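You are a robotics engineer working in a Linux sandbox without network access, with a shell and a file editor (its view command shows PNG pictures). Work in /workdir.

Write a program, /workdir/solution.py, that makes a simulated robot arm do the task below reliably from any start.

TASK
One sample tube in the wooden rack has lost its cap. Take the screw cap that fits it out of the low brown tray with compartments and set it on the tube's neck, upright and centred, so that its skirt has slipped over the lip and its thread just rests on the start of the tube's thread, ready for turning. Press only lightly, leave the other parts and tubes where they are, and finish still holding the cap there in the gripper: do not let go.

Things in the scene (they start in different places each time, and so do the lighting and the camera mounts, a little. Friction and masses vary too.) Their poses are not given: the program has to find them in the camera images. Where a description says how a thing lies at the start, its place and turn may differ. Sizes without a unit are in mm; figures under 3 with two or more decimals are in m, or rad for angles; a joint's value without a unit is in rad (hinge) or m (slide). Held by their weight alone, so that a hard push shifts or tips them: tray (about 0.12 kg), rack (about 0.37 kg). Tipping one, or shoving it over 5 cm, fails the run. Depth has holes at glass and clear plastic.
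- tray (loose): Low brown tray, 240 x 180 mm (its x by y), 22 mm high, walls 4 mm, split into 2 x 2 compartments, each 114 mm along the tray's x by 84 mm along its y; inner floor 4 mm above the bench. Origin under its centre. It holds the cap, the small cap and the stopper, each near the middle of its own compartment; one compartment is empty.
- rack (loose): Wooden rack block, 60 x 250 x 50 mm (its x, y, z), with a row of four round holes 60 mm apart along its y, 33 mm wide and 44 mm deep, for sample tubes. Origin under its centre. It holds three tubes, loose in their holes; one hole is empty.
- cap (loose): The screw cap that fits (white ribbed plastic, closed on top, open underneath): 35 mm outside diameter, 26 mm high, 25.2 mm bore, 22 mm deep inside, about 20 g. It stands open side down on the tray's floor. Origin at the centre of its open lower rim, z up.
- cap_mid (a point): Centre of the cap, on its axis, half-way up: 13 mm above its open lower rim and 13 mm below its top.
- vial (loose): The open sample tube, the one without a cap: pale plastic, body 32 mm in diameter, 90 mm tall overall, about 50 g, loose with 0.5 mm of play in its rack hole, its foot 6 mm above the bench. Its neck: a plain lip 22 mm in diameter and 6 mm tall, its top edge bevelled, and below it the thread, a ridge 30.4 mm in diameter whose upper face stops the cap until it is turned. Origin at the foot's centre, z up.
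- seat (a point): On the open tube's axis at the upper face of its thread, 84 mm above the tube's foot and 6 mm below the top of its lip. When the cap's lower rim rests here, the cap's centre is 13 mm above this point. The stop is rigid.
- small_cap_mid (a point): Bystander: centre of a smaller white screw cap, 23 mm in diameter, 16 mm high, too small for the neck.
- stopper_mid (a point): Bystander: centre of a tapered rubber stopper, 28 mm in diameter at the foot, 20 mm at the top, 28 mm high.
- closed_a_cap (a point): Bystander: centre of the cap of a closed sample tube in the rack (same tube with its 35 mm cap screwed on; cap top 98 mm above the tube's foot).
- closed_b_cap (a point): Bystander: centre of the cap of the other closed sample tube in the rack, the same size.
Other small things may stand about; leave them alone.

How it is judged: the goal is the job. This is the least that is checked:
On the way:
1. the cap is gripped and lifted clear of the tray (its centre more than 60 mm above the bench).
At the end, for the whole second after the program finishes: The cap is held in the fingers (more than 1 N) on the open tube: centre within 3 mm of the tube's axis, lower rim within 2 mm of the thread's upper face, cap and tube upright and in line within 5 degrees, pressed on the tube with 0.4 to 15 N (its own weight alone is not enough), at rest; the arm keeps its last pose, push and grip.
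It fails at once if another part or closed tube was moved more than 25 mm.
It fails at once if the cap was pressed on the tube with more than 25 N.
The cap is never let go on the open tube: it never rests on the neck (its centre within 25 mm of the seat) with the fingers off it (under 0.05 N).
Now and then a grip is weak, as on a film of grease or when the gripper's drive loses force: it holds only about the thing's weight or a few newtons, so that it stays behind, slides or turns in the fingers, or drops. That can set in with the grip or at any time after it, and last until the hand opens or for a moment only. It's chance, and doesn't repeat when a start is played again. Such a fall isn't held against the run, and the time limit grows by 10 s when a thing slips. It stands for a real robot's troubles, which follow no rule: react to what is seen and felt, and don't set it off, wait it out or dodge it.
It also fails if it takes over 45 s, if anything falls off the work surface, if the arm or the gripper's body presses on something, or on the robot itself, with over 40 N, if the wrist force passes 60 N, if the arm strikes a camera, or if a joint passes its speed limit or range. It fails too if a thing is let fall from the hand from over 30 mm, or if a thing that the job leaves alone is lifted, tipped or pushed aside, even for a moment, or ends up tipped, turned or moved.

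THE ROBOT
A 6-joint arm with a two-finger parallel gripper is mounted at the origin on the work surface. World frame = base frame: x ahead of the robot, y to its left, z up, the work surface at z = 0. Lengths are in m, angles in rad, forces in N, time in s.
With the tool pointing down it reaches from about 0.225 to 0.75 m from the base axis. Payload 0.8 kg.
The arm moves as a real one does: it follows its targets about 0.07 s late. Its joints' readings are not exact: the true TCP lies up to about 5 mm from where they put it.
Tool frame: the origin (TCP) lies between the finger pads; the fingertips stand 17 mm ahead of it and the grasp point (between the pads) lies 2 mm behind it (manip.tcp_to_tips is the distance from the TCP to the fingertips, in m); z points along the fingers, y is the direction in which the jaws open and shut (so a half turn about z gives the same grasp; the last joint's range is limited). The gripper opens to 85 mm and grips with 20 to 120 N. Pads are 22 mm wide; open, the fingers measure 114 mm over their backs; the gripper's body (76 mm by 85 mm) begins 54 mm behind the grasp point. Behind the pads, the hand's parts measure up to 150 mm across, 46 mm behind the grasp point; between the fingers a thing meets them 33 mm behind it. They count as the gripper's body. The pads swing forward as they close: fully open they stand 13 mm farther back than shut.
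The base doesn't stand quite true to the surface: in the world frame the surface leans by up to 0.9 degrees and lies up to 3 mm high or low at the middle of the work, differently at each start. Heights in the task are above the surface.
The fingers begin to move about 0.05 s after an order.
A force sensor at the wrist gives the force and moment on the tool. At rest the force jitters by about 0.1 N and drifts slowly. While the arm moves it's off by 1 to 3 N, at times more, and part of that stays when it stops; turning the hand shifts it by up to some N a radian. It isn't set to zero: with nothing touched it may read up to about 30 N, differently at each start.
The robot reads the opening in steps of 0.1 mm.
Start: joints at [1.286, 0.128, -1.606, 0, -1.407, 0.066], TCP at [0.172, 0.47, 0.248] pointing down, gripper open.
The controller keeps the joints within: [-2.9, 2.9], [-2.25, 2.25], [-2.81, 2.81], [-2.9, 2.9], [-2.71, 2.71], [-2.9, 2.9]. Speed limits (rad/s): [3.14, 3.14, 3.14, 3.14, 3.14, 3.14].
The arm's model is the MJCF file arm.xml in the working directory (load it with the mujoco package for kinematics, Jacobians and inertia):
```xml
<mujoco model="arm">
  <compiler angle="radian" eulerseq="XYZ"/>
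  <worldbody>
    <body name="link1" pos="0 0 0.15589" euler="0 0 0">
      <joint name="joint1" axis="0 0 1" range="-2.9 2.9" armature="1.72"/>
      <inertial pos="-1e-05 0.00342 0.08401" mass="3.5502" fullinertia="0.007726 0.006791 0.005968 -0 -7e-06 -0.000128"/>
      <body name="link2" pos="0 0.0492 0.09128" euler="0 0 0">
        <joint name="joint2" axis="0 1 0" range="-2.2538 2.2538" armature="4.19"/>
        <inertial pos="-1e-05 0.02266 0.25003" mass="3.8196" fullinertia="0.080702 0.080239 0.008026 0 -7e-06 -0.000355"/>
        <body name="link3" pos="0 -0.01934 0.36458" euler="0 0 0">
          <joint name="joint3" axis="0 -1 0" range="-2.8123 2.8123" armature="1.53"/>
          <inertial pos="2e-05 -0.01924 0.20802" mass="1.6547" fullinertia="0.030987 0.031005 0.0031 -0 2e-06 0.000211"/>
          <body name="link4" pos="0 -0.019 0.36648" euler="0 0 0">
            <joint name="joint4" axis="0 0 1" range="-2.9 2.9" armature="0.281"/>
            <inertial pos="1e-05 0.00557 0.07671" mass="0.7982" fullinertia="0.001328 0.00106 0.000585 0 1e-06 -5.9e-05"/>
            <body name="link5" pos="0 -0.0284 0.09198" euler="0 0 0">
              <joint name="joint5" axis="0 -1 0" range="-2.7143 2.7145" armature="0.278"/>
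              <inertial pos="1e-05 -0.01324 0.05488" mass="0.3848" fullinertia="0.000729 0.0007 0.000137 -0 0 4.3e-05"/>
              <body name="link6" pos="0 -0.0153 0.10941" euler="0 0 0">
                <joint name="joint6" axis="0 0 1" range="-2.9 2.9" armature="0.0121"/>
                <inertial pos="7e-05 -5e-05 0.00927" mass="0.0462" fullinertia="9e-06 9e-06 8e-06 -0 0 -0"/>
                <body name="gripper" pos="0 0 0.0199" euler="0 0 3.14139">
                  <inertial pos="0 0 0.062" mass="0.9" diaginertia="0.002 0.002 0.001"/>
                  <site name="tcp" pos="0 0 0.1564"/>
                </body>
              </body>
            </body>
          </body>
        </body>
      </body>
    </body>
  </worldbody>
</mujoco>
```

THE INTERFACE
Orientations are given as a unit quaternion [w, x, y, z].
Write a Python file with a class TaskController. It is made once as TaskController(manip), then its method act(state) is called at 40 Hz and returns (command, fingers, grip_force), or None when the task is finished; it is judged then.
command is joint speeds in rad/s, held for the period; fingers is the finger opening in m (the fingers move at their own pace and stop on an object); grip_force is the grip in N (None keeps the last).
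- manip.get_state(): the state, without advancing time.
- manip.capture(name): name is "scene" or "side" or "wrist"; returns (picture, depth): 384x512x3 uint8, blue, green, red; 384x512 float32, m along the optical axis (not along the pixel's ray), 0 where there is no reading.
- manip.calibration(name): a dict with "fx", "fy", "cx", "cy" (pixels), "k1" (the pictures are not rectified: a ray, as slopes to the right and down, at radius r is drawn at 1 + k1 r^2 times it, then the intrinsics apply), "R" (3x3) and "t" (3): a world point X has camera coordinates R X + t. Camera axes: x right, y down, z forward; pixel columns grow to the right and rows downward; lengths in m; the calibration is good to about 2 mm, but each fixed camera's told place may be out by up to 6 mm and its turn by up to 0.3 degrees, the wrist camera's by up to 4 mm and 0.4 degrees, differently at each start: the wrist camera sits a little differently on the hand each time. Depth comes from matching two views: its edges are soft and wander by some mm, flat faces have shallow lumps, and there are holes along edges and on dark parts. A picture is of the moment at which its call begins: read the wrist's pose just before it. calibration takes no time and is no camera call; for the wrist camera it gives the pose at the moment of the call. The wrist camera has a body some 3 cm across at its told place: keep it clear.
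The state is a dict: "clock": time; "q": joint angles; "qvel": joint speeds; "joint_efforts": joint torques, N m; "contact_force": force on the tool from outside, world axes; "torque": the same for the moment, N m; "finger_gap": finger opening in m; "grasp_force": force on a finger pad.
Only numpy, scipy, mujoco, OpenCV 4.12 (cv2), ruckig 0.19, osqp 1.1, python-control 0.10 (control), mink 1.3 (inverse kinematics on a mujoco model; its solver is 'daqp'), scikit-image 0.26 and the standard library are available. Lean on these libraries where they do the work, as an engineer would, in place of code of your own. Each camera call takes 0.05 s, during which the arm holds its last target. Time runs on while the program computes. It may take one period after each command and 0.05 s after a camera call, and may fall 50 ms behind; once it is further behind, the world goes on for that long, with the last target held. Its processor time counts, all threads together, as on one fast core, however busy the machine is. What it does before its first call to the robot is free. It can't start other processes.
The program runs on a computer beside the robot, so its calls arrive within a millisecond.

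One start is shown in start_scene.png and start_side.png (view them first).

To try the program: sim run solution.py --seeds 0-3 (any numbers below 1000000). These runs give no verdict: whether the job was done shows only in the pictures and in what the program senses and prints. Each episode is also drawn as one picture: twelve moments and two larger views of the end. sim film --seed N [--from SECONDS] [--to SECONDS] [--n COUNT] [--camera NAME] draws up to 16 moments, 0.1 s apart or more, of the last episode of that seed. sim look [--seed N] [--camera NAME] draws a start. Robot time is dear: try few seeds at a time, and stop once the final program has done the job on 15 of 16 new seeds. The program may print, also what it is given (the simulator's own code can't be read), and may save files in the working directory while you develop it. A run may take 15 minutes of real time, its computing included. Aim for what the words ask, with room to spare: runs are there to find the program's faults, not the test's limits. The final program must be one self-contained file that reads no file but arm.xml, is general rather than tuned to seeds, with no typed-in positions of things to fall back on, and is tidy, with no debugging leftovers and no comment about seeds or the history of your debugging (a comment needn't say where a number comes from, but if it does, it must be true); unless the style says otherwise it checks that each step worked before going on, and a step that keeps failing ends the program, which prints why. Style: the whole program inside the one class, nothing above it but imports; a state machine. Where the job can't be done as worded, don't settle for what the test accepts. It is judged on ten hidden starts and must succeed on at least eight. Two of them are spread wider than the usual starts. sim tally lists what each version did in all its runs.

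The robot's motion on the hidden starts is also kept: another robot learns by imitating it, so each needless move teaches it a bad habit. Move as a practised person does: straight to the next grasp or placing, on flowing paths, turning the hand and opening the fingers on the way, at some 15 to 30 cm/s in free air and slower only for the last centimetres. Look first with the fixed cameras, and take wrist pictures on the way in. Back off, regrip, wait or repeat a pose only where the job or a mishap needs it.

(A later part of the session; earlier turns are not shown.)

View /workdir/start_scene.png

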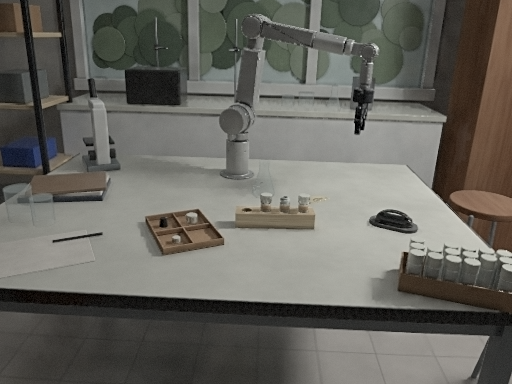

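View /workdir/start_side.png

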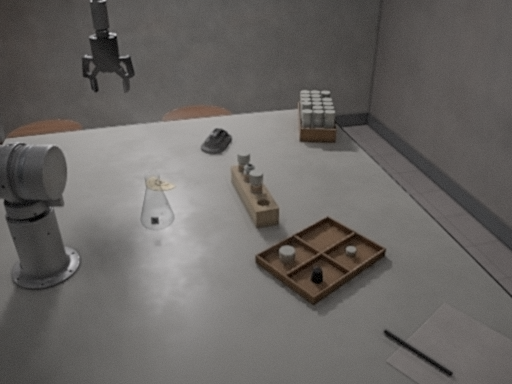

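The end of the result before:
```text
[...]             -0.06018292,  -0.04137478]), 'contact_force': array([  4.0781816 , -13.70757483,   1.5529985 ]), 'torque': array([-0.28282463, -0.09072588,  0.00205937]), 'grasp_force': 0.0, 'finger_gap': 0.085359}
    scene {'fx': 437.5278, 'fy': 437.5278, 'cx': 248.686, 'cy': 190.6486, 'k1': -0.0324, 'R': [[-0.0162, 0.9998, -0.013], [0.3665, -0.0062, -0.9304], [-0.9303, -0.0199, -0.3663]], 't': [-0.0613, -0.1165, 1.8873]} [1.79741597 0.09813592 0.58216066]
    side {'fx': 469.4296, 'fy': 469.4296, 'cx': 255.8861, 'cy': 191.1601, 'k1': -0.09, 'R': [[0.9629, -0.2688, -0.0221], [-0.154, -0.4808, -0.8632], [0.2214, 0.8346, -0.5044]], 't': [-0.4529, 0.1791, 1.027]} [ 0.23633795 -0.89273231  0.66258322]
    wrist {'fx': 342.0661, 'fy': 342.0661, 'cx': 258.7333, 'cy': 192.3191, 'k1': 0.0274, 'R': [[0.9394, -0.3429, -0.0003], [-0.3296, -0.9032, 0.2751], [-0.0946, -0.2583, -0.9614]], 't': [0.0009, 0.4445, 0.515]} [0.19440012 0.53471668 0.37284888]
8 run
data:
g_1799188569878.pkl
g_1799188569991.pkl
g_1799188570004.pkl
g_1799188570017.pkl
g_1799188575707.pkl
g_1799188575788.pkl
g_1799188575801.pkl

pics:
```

```bash
cd /workdir; cd data; mv g_1799188570004.pkl s0.pkl; mv g_1799188570017.pkl s1.pkl; mv g_1799188569991.pkl s2.pkl; mv g_1799188569878.pkl s3.pkl; mv g_1799188575788.pkl s4.pkl; mv g_1799188575707.pkl s6.pkl; mv g_1799188575801.pkl s7.pkl; cd ..
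cat > v.py <<'E'
import pickle,glob,numpy as np,cv2
rows=[]
for f in sorted(glob.glob('data/s?.pkl')):
    d=pickle.load(open(f,'rb'))
    a=d['scene'][1][130:330,60:420]; b=d['side'][1][100:380,60:480]
    rows.append(np.hstack([cv2.resize(a,(576,320)),cv2.resize(b,(480,320))]))
rows.append(rows[0]*0)
cv2.imwrite('pics/all.png',np.hstack([np.vstack(rows[:4]),np.vstack(rows[4:8])]))
E
python3 v.py; sim look --seed 11 --camera side; sim tally
```

View /workdir/pics/all.png

```text
picture: /workdir/pics/look_1.png
version 1, grab.py: 8 runs, on seeds 0-7; peak wrist force 0 N, highest fall 0 mm, largest shift of a thing to be left alone 0 mm
The program as it stands hasn't run.
```

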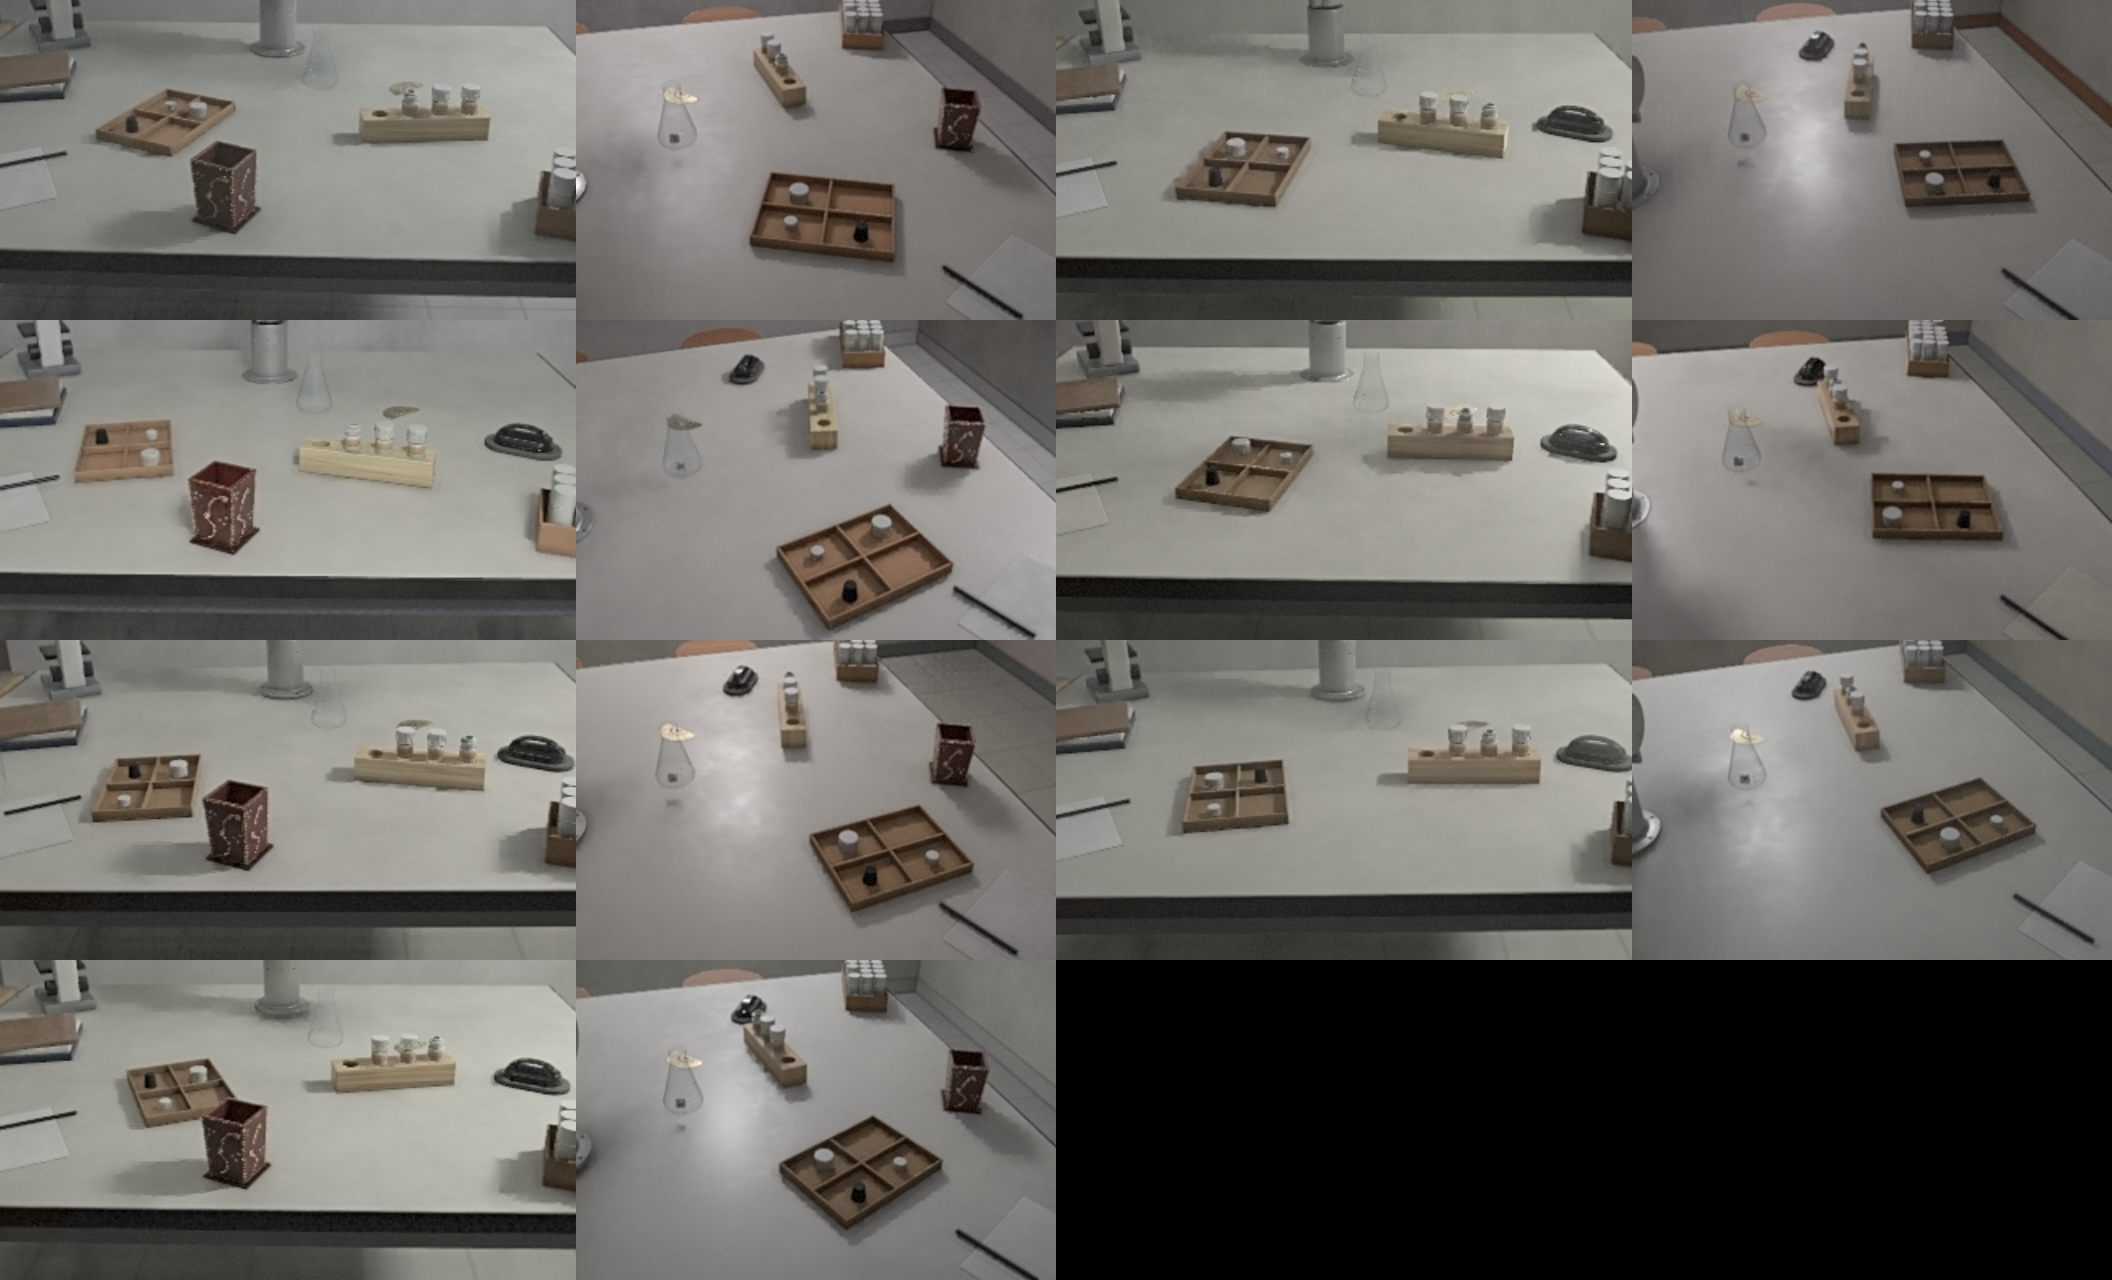

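```bash
cd /workdir; cat > u.py <<'E'
import pickle,glob,numpy as np,cv2
import matplotlib; matplotlib.use('Agg'); import matplotlib.pyplot as plt
def rays(c):
    u,v=np.meshgrid(np.arange(512),np.arange(384))
    x=(u-c['cx'])/c['fx'];y=(v-c['cy'])/c['fy'];a,b=x,y
    for _ in range(6):
        s=1+c['k1']*(a*a+b*b);a,b=x/s,y/s
    return np.dstack([a,b,np.ones_like(a)])
def cloud(c,d):
    return (rays(c)*d[...,None]-c['t'])@np.array(c['R'])
E
cat > v.py <<'E'
from u import *
fig,ax=plt.subplots(2,4,figsize=(22,14))
for j,f in enumerate(['s0','s3']):
    d=pickle.load(open(f'data/{f}.pkl','rb'))
    for i,n in enumerate(('scene','side')):
        c,im,dp=d[n];P=cloud(c,dp);m=(dp>0)&(P[...,2]>-.03)&(P[...,2]<.2)
        p=P[m];o=np.argsort(p[:,2]);p=p[o]
        ax[i,2*j].scatter(p[:,0],p[:,1],c=p[:,2],s=5,vmin=-.01,vmax=.11,cmap='turbo')
        ax[i,2*j+1].scatter(p[:,0],p[:,1],c=im[m][o][:,::-1]/255,s=5)
for a in ax.flat: a.set_xlim(.15,.85);a.set_ylim(-.5,.5);a.set_aspect(1)
plt.tight_layout();plt.savefig('pics/a.png',dpi=90)
fig,ax=plt.subplots(2,2,figsize=(18,13))
c,im,dp=d['wrist'];ax[0,0].imshow(im[...,::-1]);ax[0,1].imshow(dp,cmap='turbo')
for i,n in enumerate(('scene','side')):
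    c,im,dp=d[n];z=cloud(c,dp)[...,2];z[dp==0]=np.nan;ax[1,i].imshow(z,vmin=-.02,vmax=.06,cmap='turbo')
plt.tight_layout();plt.savefig('pics/b.png',dpi=90)
import mujoco
m=mujoco.MjModel.from_xml_path('arm.xml');D=mujoco.MjData(m);D.qpos[:]=d['st']['q'];mujoco.mj_forward(m,D)
R=D.site_xmat[0].reshape(3,3);p=D.site_xpos[0];c=d['wrist'][0]
print(R,p);print(R.T@(-c['R'].T@c['t']-p));print(R.T@c['R'].T)
E
python3 v.py
```

View /workdir/pics/a.png

View /workdir/pics/b.png

```text
[[ 3.43663114e-01  9.39092970e-01 -2.41926930e-04]
 [ 9.39092905e-01 -3.43663184e-01 -3.62372181e-04]
 [-4.23442547e-04 -1.02657911e-04 -9.99999905e-01]] [0.17180443 0.46956995 0.24805047]
[ 0.06889046 -0.00116998 -0.12483187]
[[ 7.53491052e-04 -9.61541547e-01 -2.74658489e-01]
 [ 9.99999692e-01  7.85359730e-04 -6.06276814e-06]
 [ 2.21535320e-04 -2.74658399e-01  9.61541842e-01]]
```

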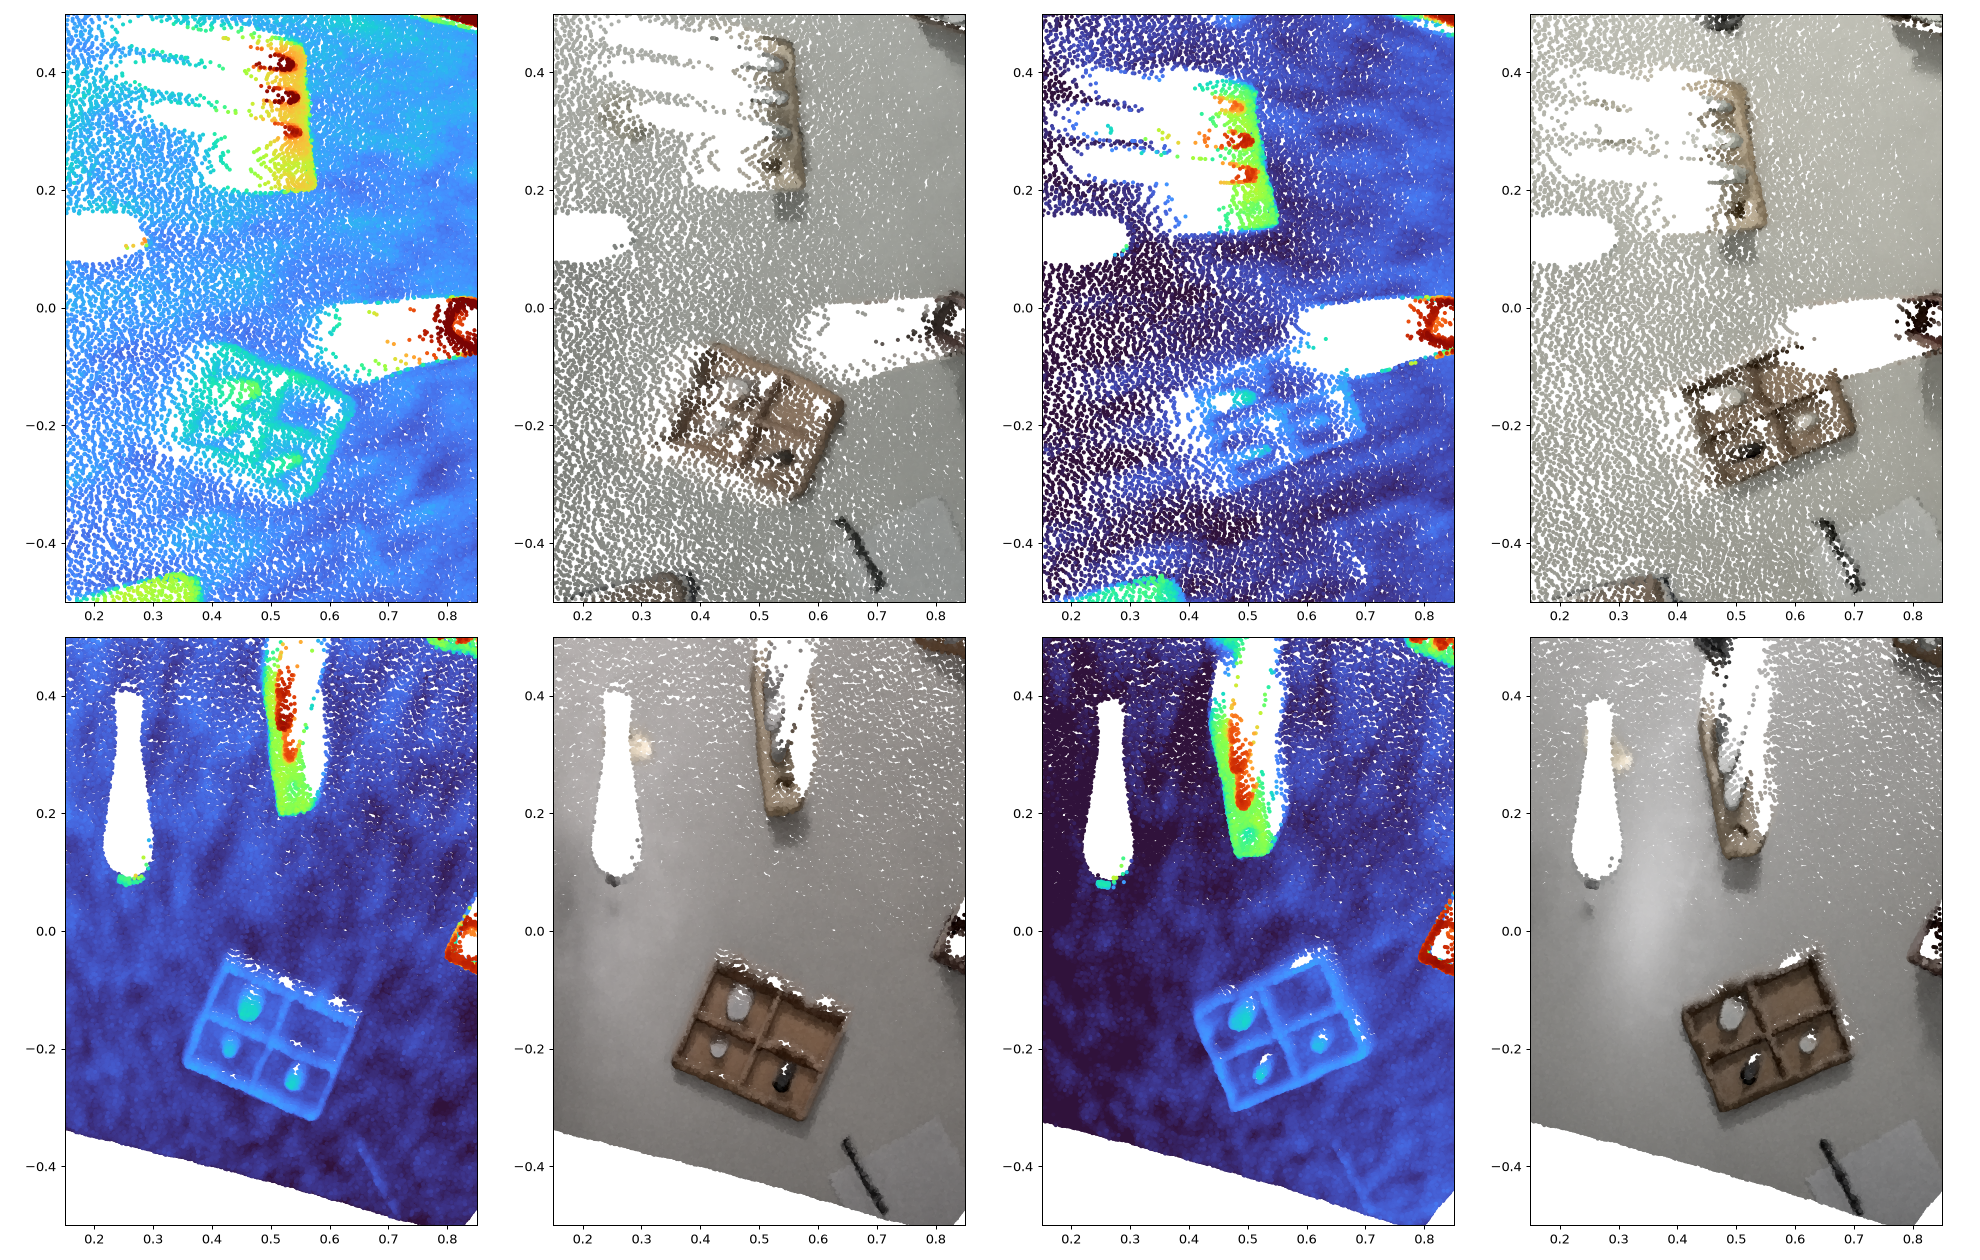

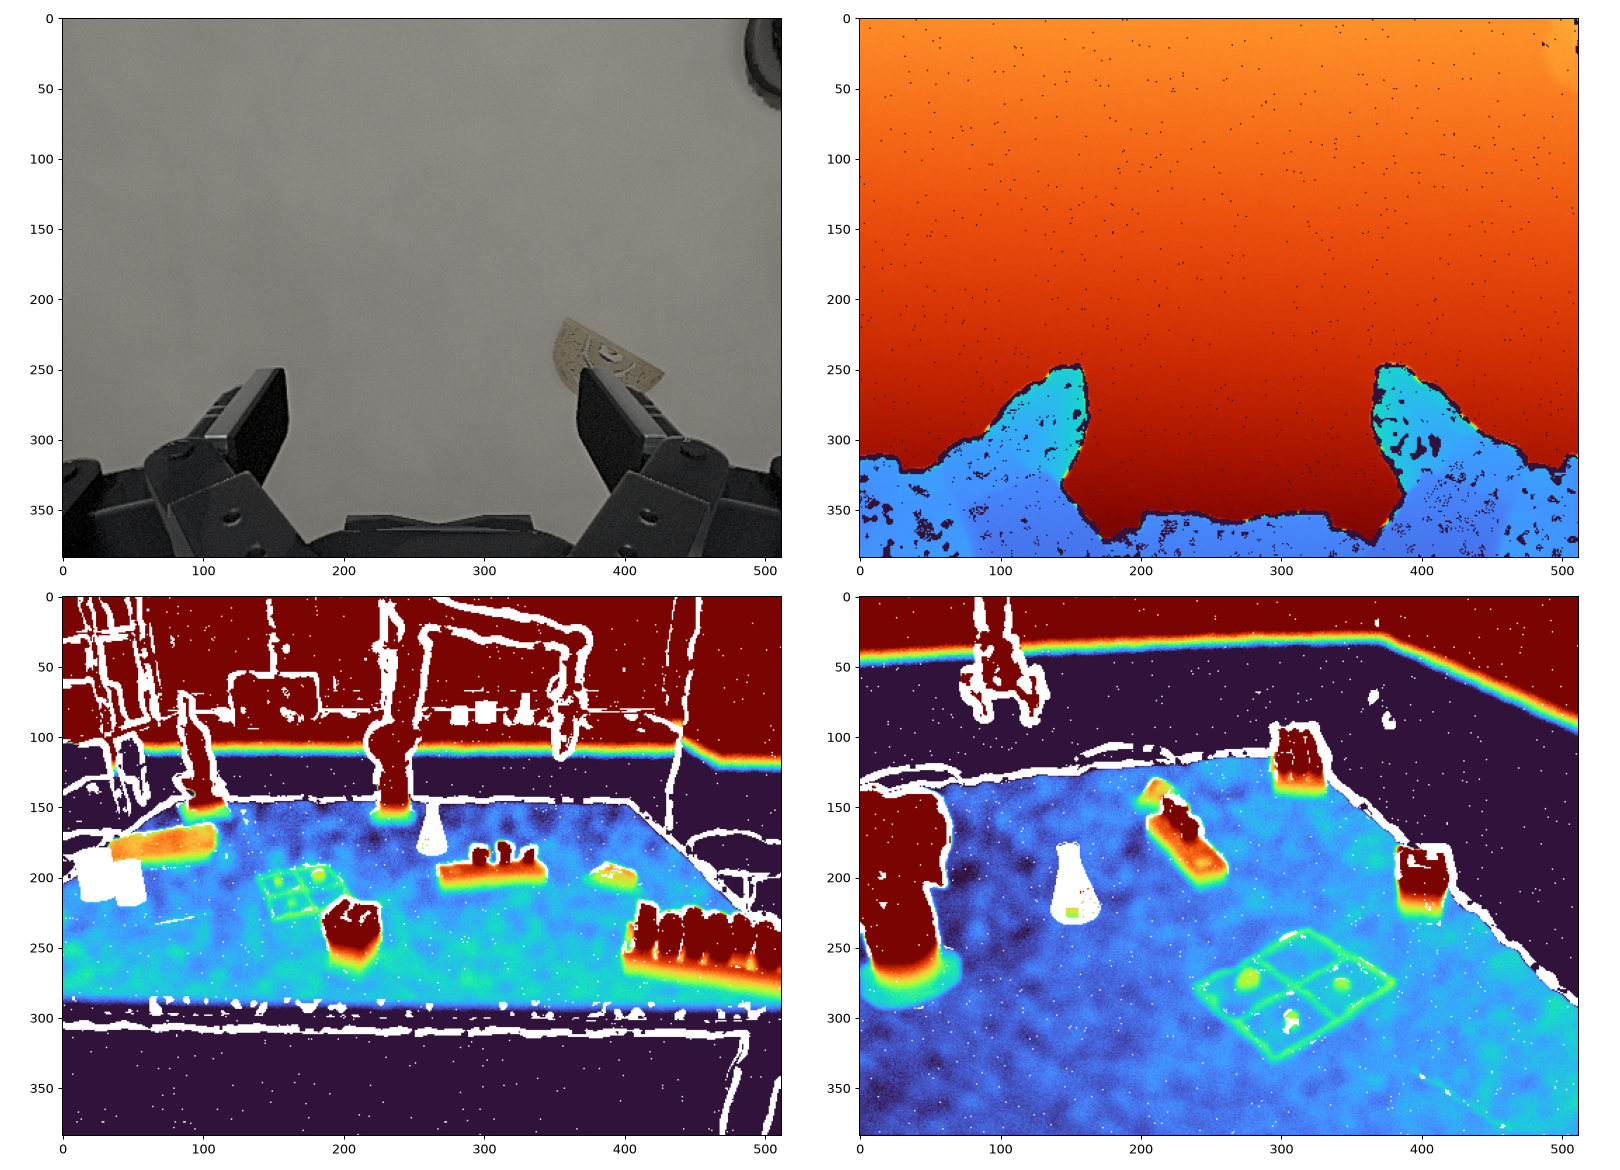

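```bash
cd /workdir; cat > v.py <<'E'
from u import *
fs=sorted(glob.glob('data/s?.pkl'))
fig,ax=plt.subplots(4,7,figsize=(24,12))
for j,f in enumerate(fs):
    d=pickle.load(open(f,'rb'))
    for i,n in enumerate(('scene','side')):
        c,im,dp=d[n];x=im.astype(float);w=(x[...,2]-x[...,0])/(x[...,2]+x[...,0]+10)
        ax[i,j].imshow(w[100:,60:450],vmin=-.05,vmax=.35,cmap='turbo')
    c,im,dp=d['scene'];z=cloud(c,dp)[...,2];z[dp==0]=np.nan
    ax[2,j].imshow(im[165:235,255:375,::-1]);ax[3,j].imshow(z[165:235,255:375],vmin=0,vmax=.12,cmap='turbo')
for a in ax.flat:a.axis('off')
plt.tight_layout();plt.savefig('pics/a.png',dpi=85)
E
python3 v.py
```

View /workdir/pics/a.png

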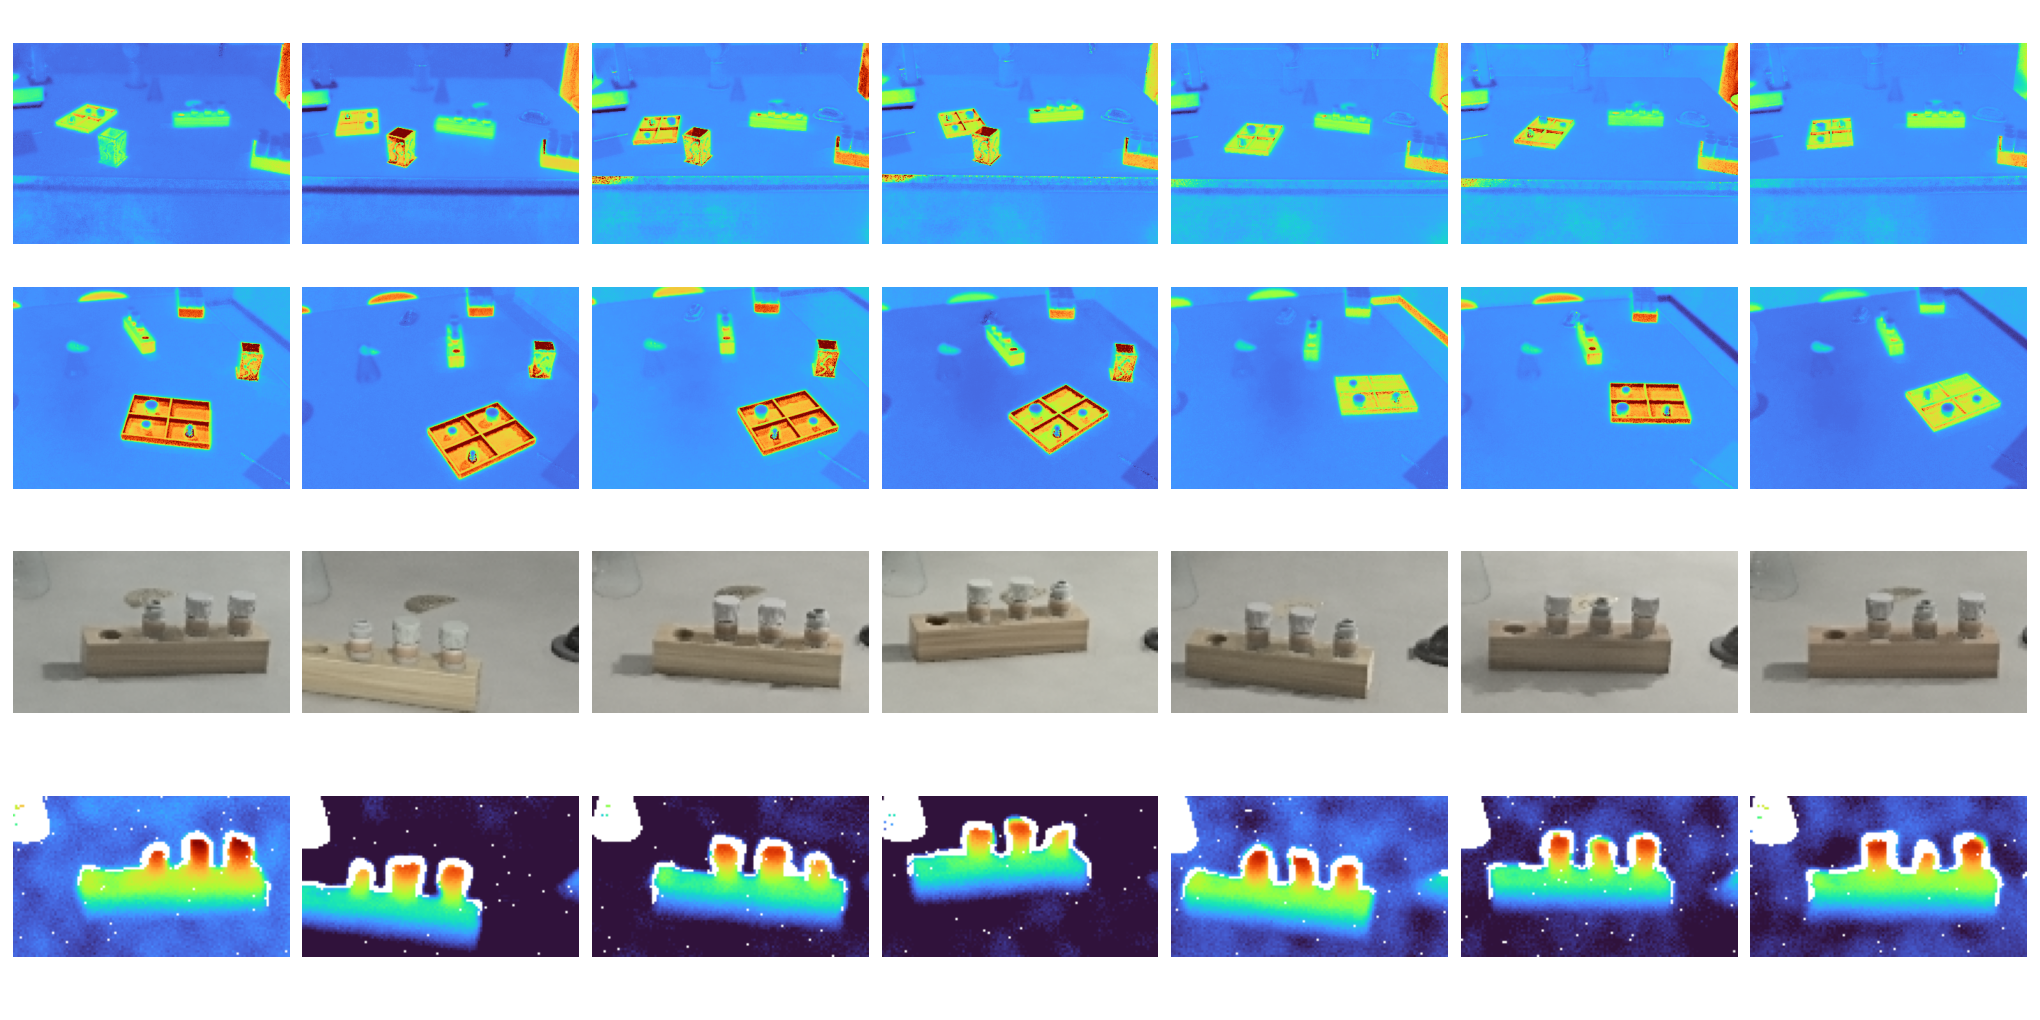

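```bash
cd /workdir; cat > probe.py <<'E'
from types import SimpleNamespace
import pickle, time, os
import cv2
import mujoco
import numpy as np
from scipy.interpolate import BSpline
from scipy.spatial.transform import Rotation


class TaskController:
    DT = 0.025
    def __init__(self, manip):
        cv2.setNumThreads(1)
        self.manip = manip
        self.model = mujoco.MjModel.from_xml_path("arm.xml")
        self.data = mujoco.MjData(self.model)
        self.rays = {}
        self.log=[];self.pics=[]
        self.g=None; self.opening=.085; self.tag=''

    def fk(self, q):
        self.data.qpos[:] = q
        mujoco.mj_kinematics(self.model, self.data)
        return self.data.site_xpos[0].copy(), self.data.site_xmat[0].reshape(3, 3).copy()

    def ik(self, p, yaw):
        c, s = np.cos(yaw), np.sin(yaw)
        want = np.array([[c, s, 0], [s, -c, 0], [0, 0, -1.]])
        q, jac = self.q.copy(), np.zeros((6, 6))
        for _ in range(3):
            at, R = self.fk(q)
            mujoco.mj_comPos(self.model, self.data)
            mujoco.mj_jacSite(self.model, self.data, jac[:3], jac[3:], 0)
            e = np.r_[p - at, Rotation.from_matrix(want @ R.T).as_rotvec()]
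            q += jac.T @ np.linalg.solve(jac @ jac.T + 1e-5 * np.eye(6), e)
        return q

    def view(self,name,cal,picture,depth):
        if name not in self.rays:
            x, y = np.meshgrid((np.arange(512, dtype=np.float32) - cal["cx"]) / cal["fx"], (np.arange(384, dtype=np.float32) - cal["cy"]) / cal["fy"])
            r2 = x*x+y*y; s=1
            for _ in range(4): s = 1+cal['k1']*r2/(s*s)
            self.rays[name] = np.dstack([x/s,y/s,np.ones_like(x)]).astype(np.float32)
        return SimpleNamespace(cal=cal,picture=picture,depth=depth,rays=self.rays[name],R=cal['R'],eye=-cal['R'].T@cal['t'])

    def shoot(self,name):
        st=self.manip.get_state();cal=self.manip.calibration(name);im,d=self.manip.capture(name)
        self.pics.append((name,self.tag,st,cal,im,d))
        return self.view(name,cal,im,d)

    def bench_points(self, v):
        P = ((v.rays*v.depth[...,None]).reshape(-1,3)@v.R.astype(np.float32))+v.eye.astype(np.float32)
        k = (v.depth.ravel()>0)&(P[:,0]>.1)&(np.hypot(P[:,0],P[:,1])<.9)&(abs(P[:,2]-.08)<.13)
        P, c = P[k], v.picture.reshape(-1,3)[k].astype(np.float32)
        A = np.c_[P[:,:2],np.ones(len(P))]
        plane = np.array([0,0,np.median(P[::9,2])])
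        for tol in (.015,.008,.005):
            on = abs(A[::9]@plane-P[::9,2])<tol
            plane = np.linalg.lstsq(A[::9][on],P[::9,2][on],rcond=None)[0]
        h = P[:,2]-A@plane
        # slide along the ray
        P = v.eye+(P-v.eye)*((h-v.eye[2])/(P[:,2]-v.eye[2]))[:,None] if self.SLIDE else np.c_[P[:,:2],h]
        warm = (c[:,2]-c[:,0])/(c[:,2]+c[:,0]+10)
        return np.c_[P, warm-np.median(warm[::9][on]), c[:,0]/np.median(c[::9,0][on])]
    SLIDE=False

    def find_box(self, xy, size):
        cell=.006
        low = xy.min(0)-.05
        ij = ((xy-low)/cell).round().astype(int)
        grid = np.zeros(ij.max(0)+9,np.float32); grid[ij[:,0],ij[:,1]]=1
        grid = cv2.morphologyEx(grid,cv2.MORPH_CLOSE,np.ones((3,3)))
        x,y = np.mgrid[-30:31,-30:31]*cell
        def match(a):
            out = np.maximum(abs(x*np.cos(a)+y*np.sin(a))-size[0]/2,abs(y*np.cos(a)-x*np.sin(a))-size[1]/2)
            inside = np.clip(.5-out/cell,0,1); ring=(1-inside)*(out<.024)
            s = cv2.filter2D(grid,-1,(inside/inside.sum()-ring/ring.sum()).astype(np.float32),borderType=cv2.BORDER_CONSTANT)
            return float(s.max()),a,low+cell*np.array(np.unravel_index(s.argmax(),s.shape))
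        best = max(map(match,np.radians(np.arange(-90,90,12))),key=lambda m:m[0])
        return max(map(match,best[1]+np.radians(np.arange(-6,7,2))),key=lambda m:m[0])

    def survey(self, views):
        clouds=[self.bench_points(v) for v in views]
        P=np.vstack(clouds); h=P[:,2]; warm=P[:,3]>.07
        ts,ta,tc=self.find_box(P[warm&(h<.03),:2],(.24,.18))
        rs,ra,rc=self.find_box(P[warm&(h>.03)&(h<.075),:2],(.06,.25))
        ex=np.array([np.cos(ta),np.sin(ta)]);ey=np.array([-ex[1],ex[0]])
        W=P[~warm&(h>.012)&(h<.04)&(P[:,4]>.6)]
        blobs=[]
        for a in(-.059,.059):
            for b in(-.044,.044):
                d=W[:,:2]-tc
                blobs.append(W[(abs(d@ex-a)<.042)&(abs(d@ey-b)<.03)])
        cap=np.median(max(blobs,key=len)[:,:2],0)
        along=np.array([-np.sin(ra),np.cos(ra)])
        holes=[rc+along*k for k in(-.09,-.03,.03,.09)]
        S=clouds[0];S=S[(S[:,2]>.07)&(S[:,2]<.12)]
        n=[int((np.linalg.norm(S[:,:2]-o,axis=1)<.03).sum()) for o in holes]
        i=min((k for k in range(4) if k!=np.argmin(n)),key=lambda k:n[k])
        print('tray %.2f'%ts,np.degrees(ta).round(),tc.round(3),[len(b) for b in blobs],cap.round(3),'rack %.2f'%rs,np.degrees(ra).round(),rc.round(3),n,i)
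        return cap,ta,holes[i],ra

    def go(self,pts,yaw,speed=.25,shots=()):
        pts=np.array([self.p]+list(pts));k=min(3,len(pts)-1)
        sp=BSpline(np.r_[[0]*k,np.linspace(0,1,len(pts)-k+1),[1]*k],pts,k)(np.linspace(0,1,300))
        s=np.r_[0,np.cumsum(np.linalg.norm(np.diff(sp,axis=0),axis=1))];L=s[-1];x=0;v=0;y0=self.yaw;shots=list(shots)
        while x<L:
            v=min(v+.7*self.DT,speed,np.sqrt(2*.3*(L-x))+.002);x=min(L,x+v*self.DT)
            self.p=np.array([np.interp(x,s,sp[:,i]) for i in range(3)]);f=min(1,x/L/.8);self.yaw=y0+(yaw-y0)*f*f*(3-2*f)
            if shots and L-x<shots[0]: shots.pop(0);self.shoot('wrist')
            yield
    def wait(self,n):
        for _ in range(n): yield
    def run(self):
        cap,ta,tube,ra=self.survey([self.shoot('scene'),self.shoot('side')])
        self.tag='reach';self.opening=.062
        yield from self.go([np.r_[tube,.25],np.r_[cap,.2],np.r_[cap,.07]],ta+np.pi/2,shots=(.65,.55,.45,.12,.05))
        yield from self.wait(12)
        v=self.shoot('wrist');P=(v.rays*v.depth[...,None])@v.R+v.eye;c=v.picture.astype(float)
        k=(v.depth>0)&(np.linalg.norm(P[...,:2]-cap,axis=2)<.035)&(P[...,2]<.045)&((c[...,2]-c[...,0])/(c[...,2]+c[...,0]+10)<.09)
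        Q=P[k];top=np.percentile(Q[:,2],70);Q=Q[abs(Q[:,2]-top)<.003];(x,y),r=cv2.minEnclosingCircle((Q[:,:2]*1000).astype(np.float32));cap=np.array([x,y])/1000
        print('cap',cap,top,r)
        self.tag='down';self.opening=.055
        yield from self.go([np.r_[cap,top-.001]],self.yaw,.08)
        yield from self.wait(8);self.shoot('wrist')
        self.tag='close';self.opening=0.02
        yield from self.wait(24);self.shoot('wrist')
        self.tag='carry';yaw=ra+np.pi/2;ax=np.array([np.cos(yaw),np.sin(yaw)])
        yield from self.go([np.r_[cap,.12],np.r_[cap,.19],np.r_[tube-.1*ax,.18],np.r_[tube-.03*ax,.155]],yaw,shots=(.35,.1,.05,.02))
        yield from self.wait(12);self.shoot('wrist');self.shoot('wrist')
        self.tag='over'
        yield from self.go([np.r_[tube,.14]],yaw,.05)
        yield from self.wait(12);self.shoot('wrist');self.shoot('scene');self.shoot('side')
    def act(self,st):
        if self.g is None:
            self.q=st['q'].copy();self.p,R=self.fk(self.q);self.yaw=np.arctan2(R[1,0],R[0,0]);self.g=self.run()
        self.st=st
        try: next(self.g)
        except StopIteration:
            f='data/p_%d.pkl'%abs(self.log[0][1]['contact_force'][0]*1000);print(f);pickle.dump((self.log,self.pics),open(f,'wb'));return None
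        q=self.ik(self.p,self.yaw);u=np.clip((q-self.q)/self.DT,-2,2);self.q=self.q+u*self.DT
        self.log.append((self.tag,st,self.q.copy(),self.p.copy(),self.fk(st['q'])[0]))
        return u,self.opening,40
E
cat > v.py <<'E'
from u import *
import probe,time
for sl in (0,1):
  for f in sorted(glob.glob('data/s?.pkl')):
    d=pickle.load(open(f,'rb'));T=probe.TaskController(None);T.SLIDE=sl;t=time.process_time()
    T.survey([T.view(n,*d[n]) for n in('scene','side')]);print(time.process_time()-t)
E
OMP_NUM_THREADS=1 python3 v.py
```

```text
tray 0.63 66.0 [ 0.534 -0.208] [2, 0, 0, 3] [ 0.496 -0.127] rack 0.83 6.0 [0.531 0.324] [0, 38, 79, 85] 1
0.09609784100000007
tray 0.62 14.0 [ 0.537 -0.255] [0, 81, 0, 265] [ 0.589 -0.199] rack 0.81 -14.0 [0.61 0.21] [0, 43, 127, 110] 1
0.08648242000000006
tray 0.61 8.0 [ 0.622 -0.222] [0, 216, 80, 0] [ 0.551 -0.183] rack 0.76 -14.0 [0.57  0.294] [0, 94, 106, 38] 3
0.09571122099999996
tray 0.68 24.0 [ 0.559 -0.173] [0, 207, 96, 0] [ 0.492 -0.148] rack 0.70 10.0 [0.489 0.252] [0, 84, 82, 34] 3
0.09308230799999984
tray 0.69 -10.0 [ 0.668 -0.102] [226, 46, 1, 0] [ 0.603 -0.137] rack 0.73 -20.0 [0.554 0.259] [0, 91, 72, 66] 3
0.0839539869999999
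tray 0.63 78.0 [ 0.66  -0.116] [0, 0, 12, 2] [ 0.739 -0.04 ] rack 0.80 -2.0 [0.513 0.275] [0, 83, 52, 85] 2
0.08827974199999988
tray 0.59 12.0 [ 0.634 -0.153] [236, 0, 67, 0] [ 0.59  -0.205] rack 0.73 -4.0 [0.551 0.288] [0, 82, 27, 86] 2
0.08409862699999993
tray 0.65 66.0 [ 0.529 -0.21 ] [0, 0, 0, 0] [nan nan] rack 0.62 12.0 [0.514 0.321] [0, 31, 62, 74] 1
0.09872003299999998
tray 0.60 -78.0 [ 0.488 -0.261] [86, 36, 0, 0] [ 0.455 -0.226] rack 0.56 20.0 [ 0.381 -0.568] [0, 0, 0, 0] 1
0.094102519
tray 0.65 6.0 [ 0.628 -0.225] [0, 220, 80, 0] [ 0.553 -0.182] rack 0.80 -12.0 [0.575 0.296] [0, 94, 106, 37] 3
0.09538379000000008
tray 0.70 24.0 [ 0.556 -0.179] [0, 208, 96, 0] [ 0.491 -0.152] rack 0.57 18.0 [ 0.392 -0.568] [0, 0, 0, 0] 1
0.09540472999999983
tray 0.62 84.0 [ 0.705 -0.097] [0, 0, 11, 9] [ 0.756 -0.019] rack 0.73 -16.0 [0.542 0.264] [0, 82, 72, 66] 3
0.08517944799999988
tray 0.63 78.0 [ 0.66 -0.12] [0, 0, 10, 2] [ 0.74  -0.039] rack 0.80 -2.0 [0.508 0.278] [0, 84, 52, 84] 2
0.08970355299999988
tray 0.59 -78.0 [ 0.67  -0.146] [12, 0, 29, 49] [ 0.7   -0.181] rack 0.68 2.0 [0.547 0.292] [0, 77, 26, 83] 2
0.08028452199999991
numpy/_core/fromnumeric.py:3860: RuntimeWarning: Mean of empty slice.
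  return _methods._mean(a, axis=axis, dtype=dtype,
numpy/_core/_methods.py:136: RuntimeWarning: invalid value encountered in divide
  ret = um.true_divide(
```

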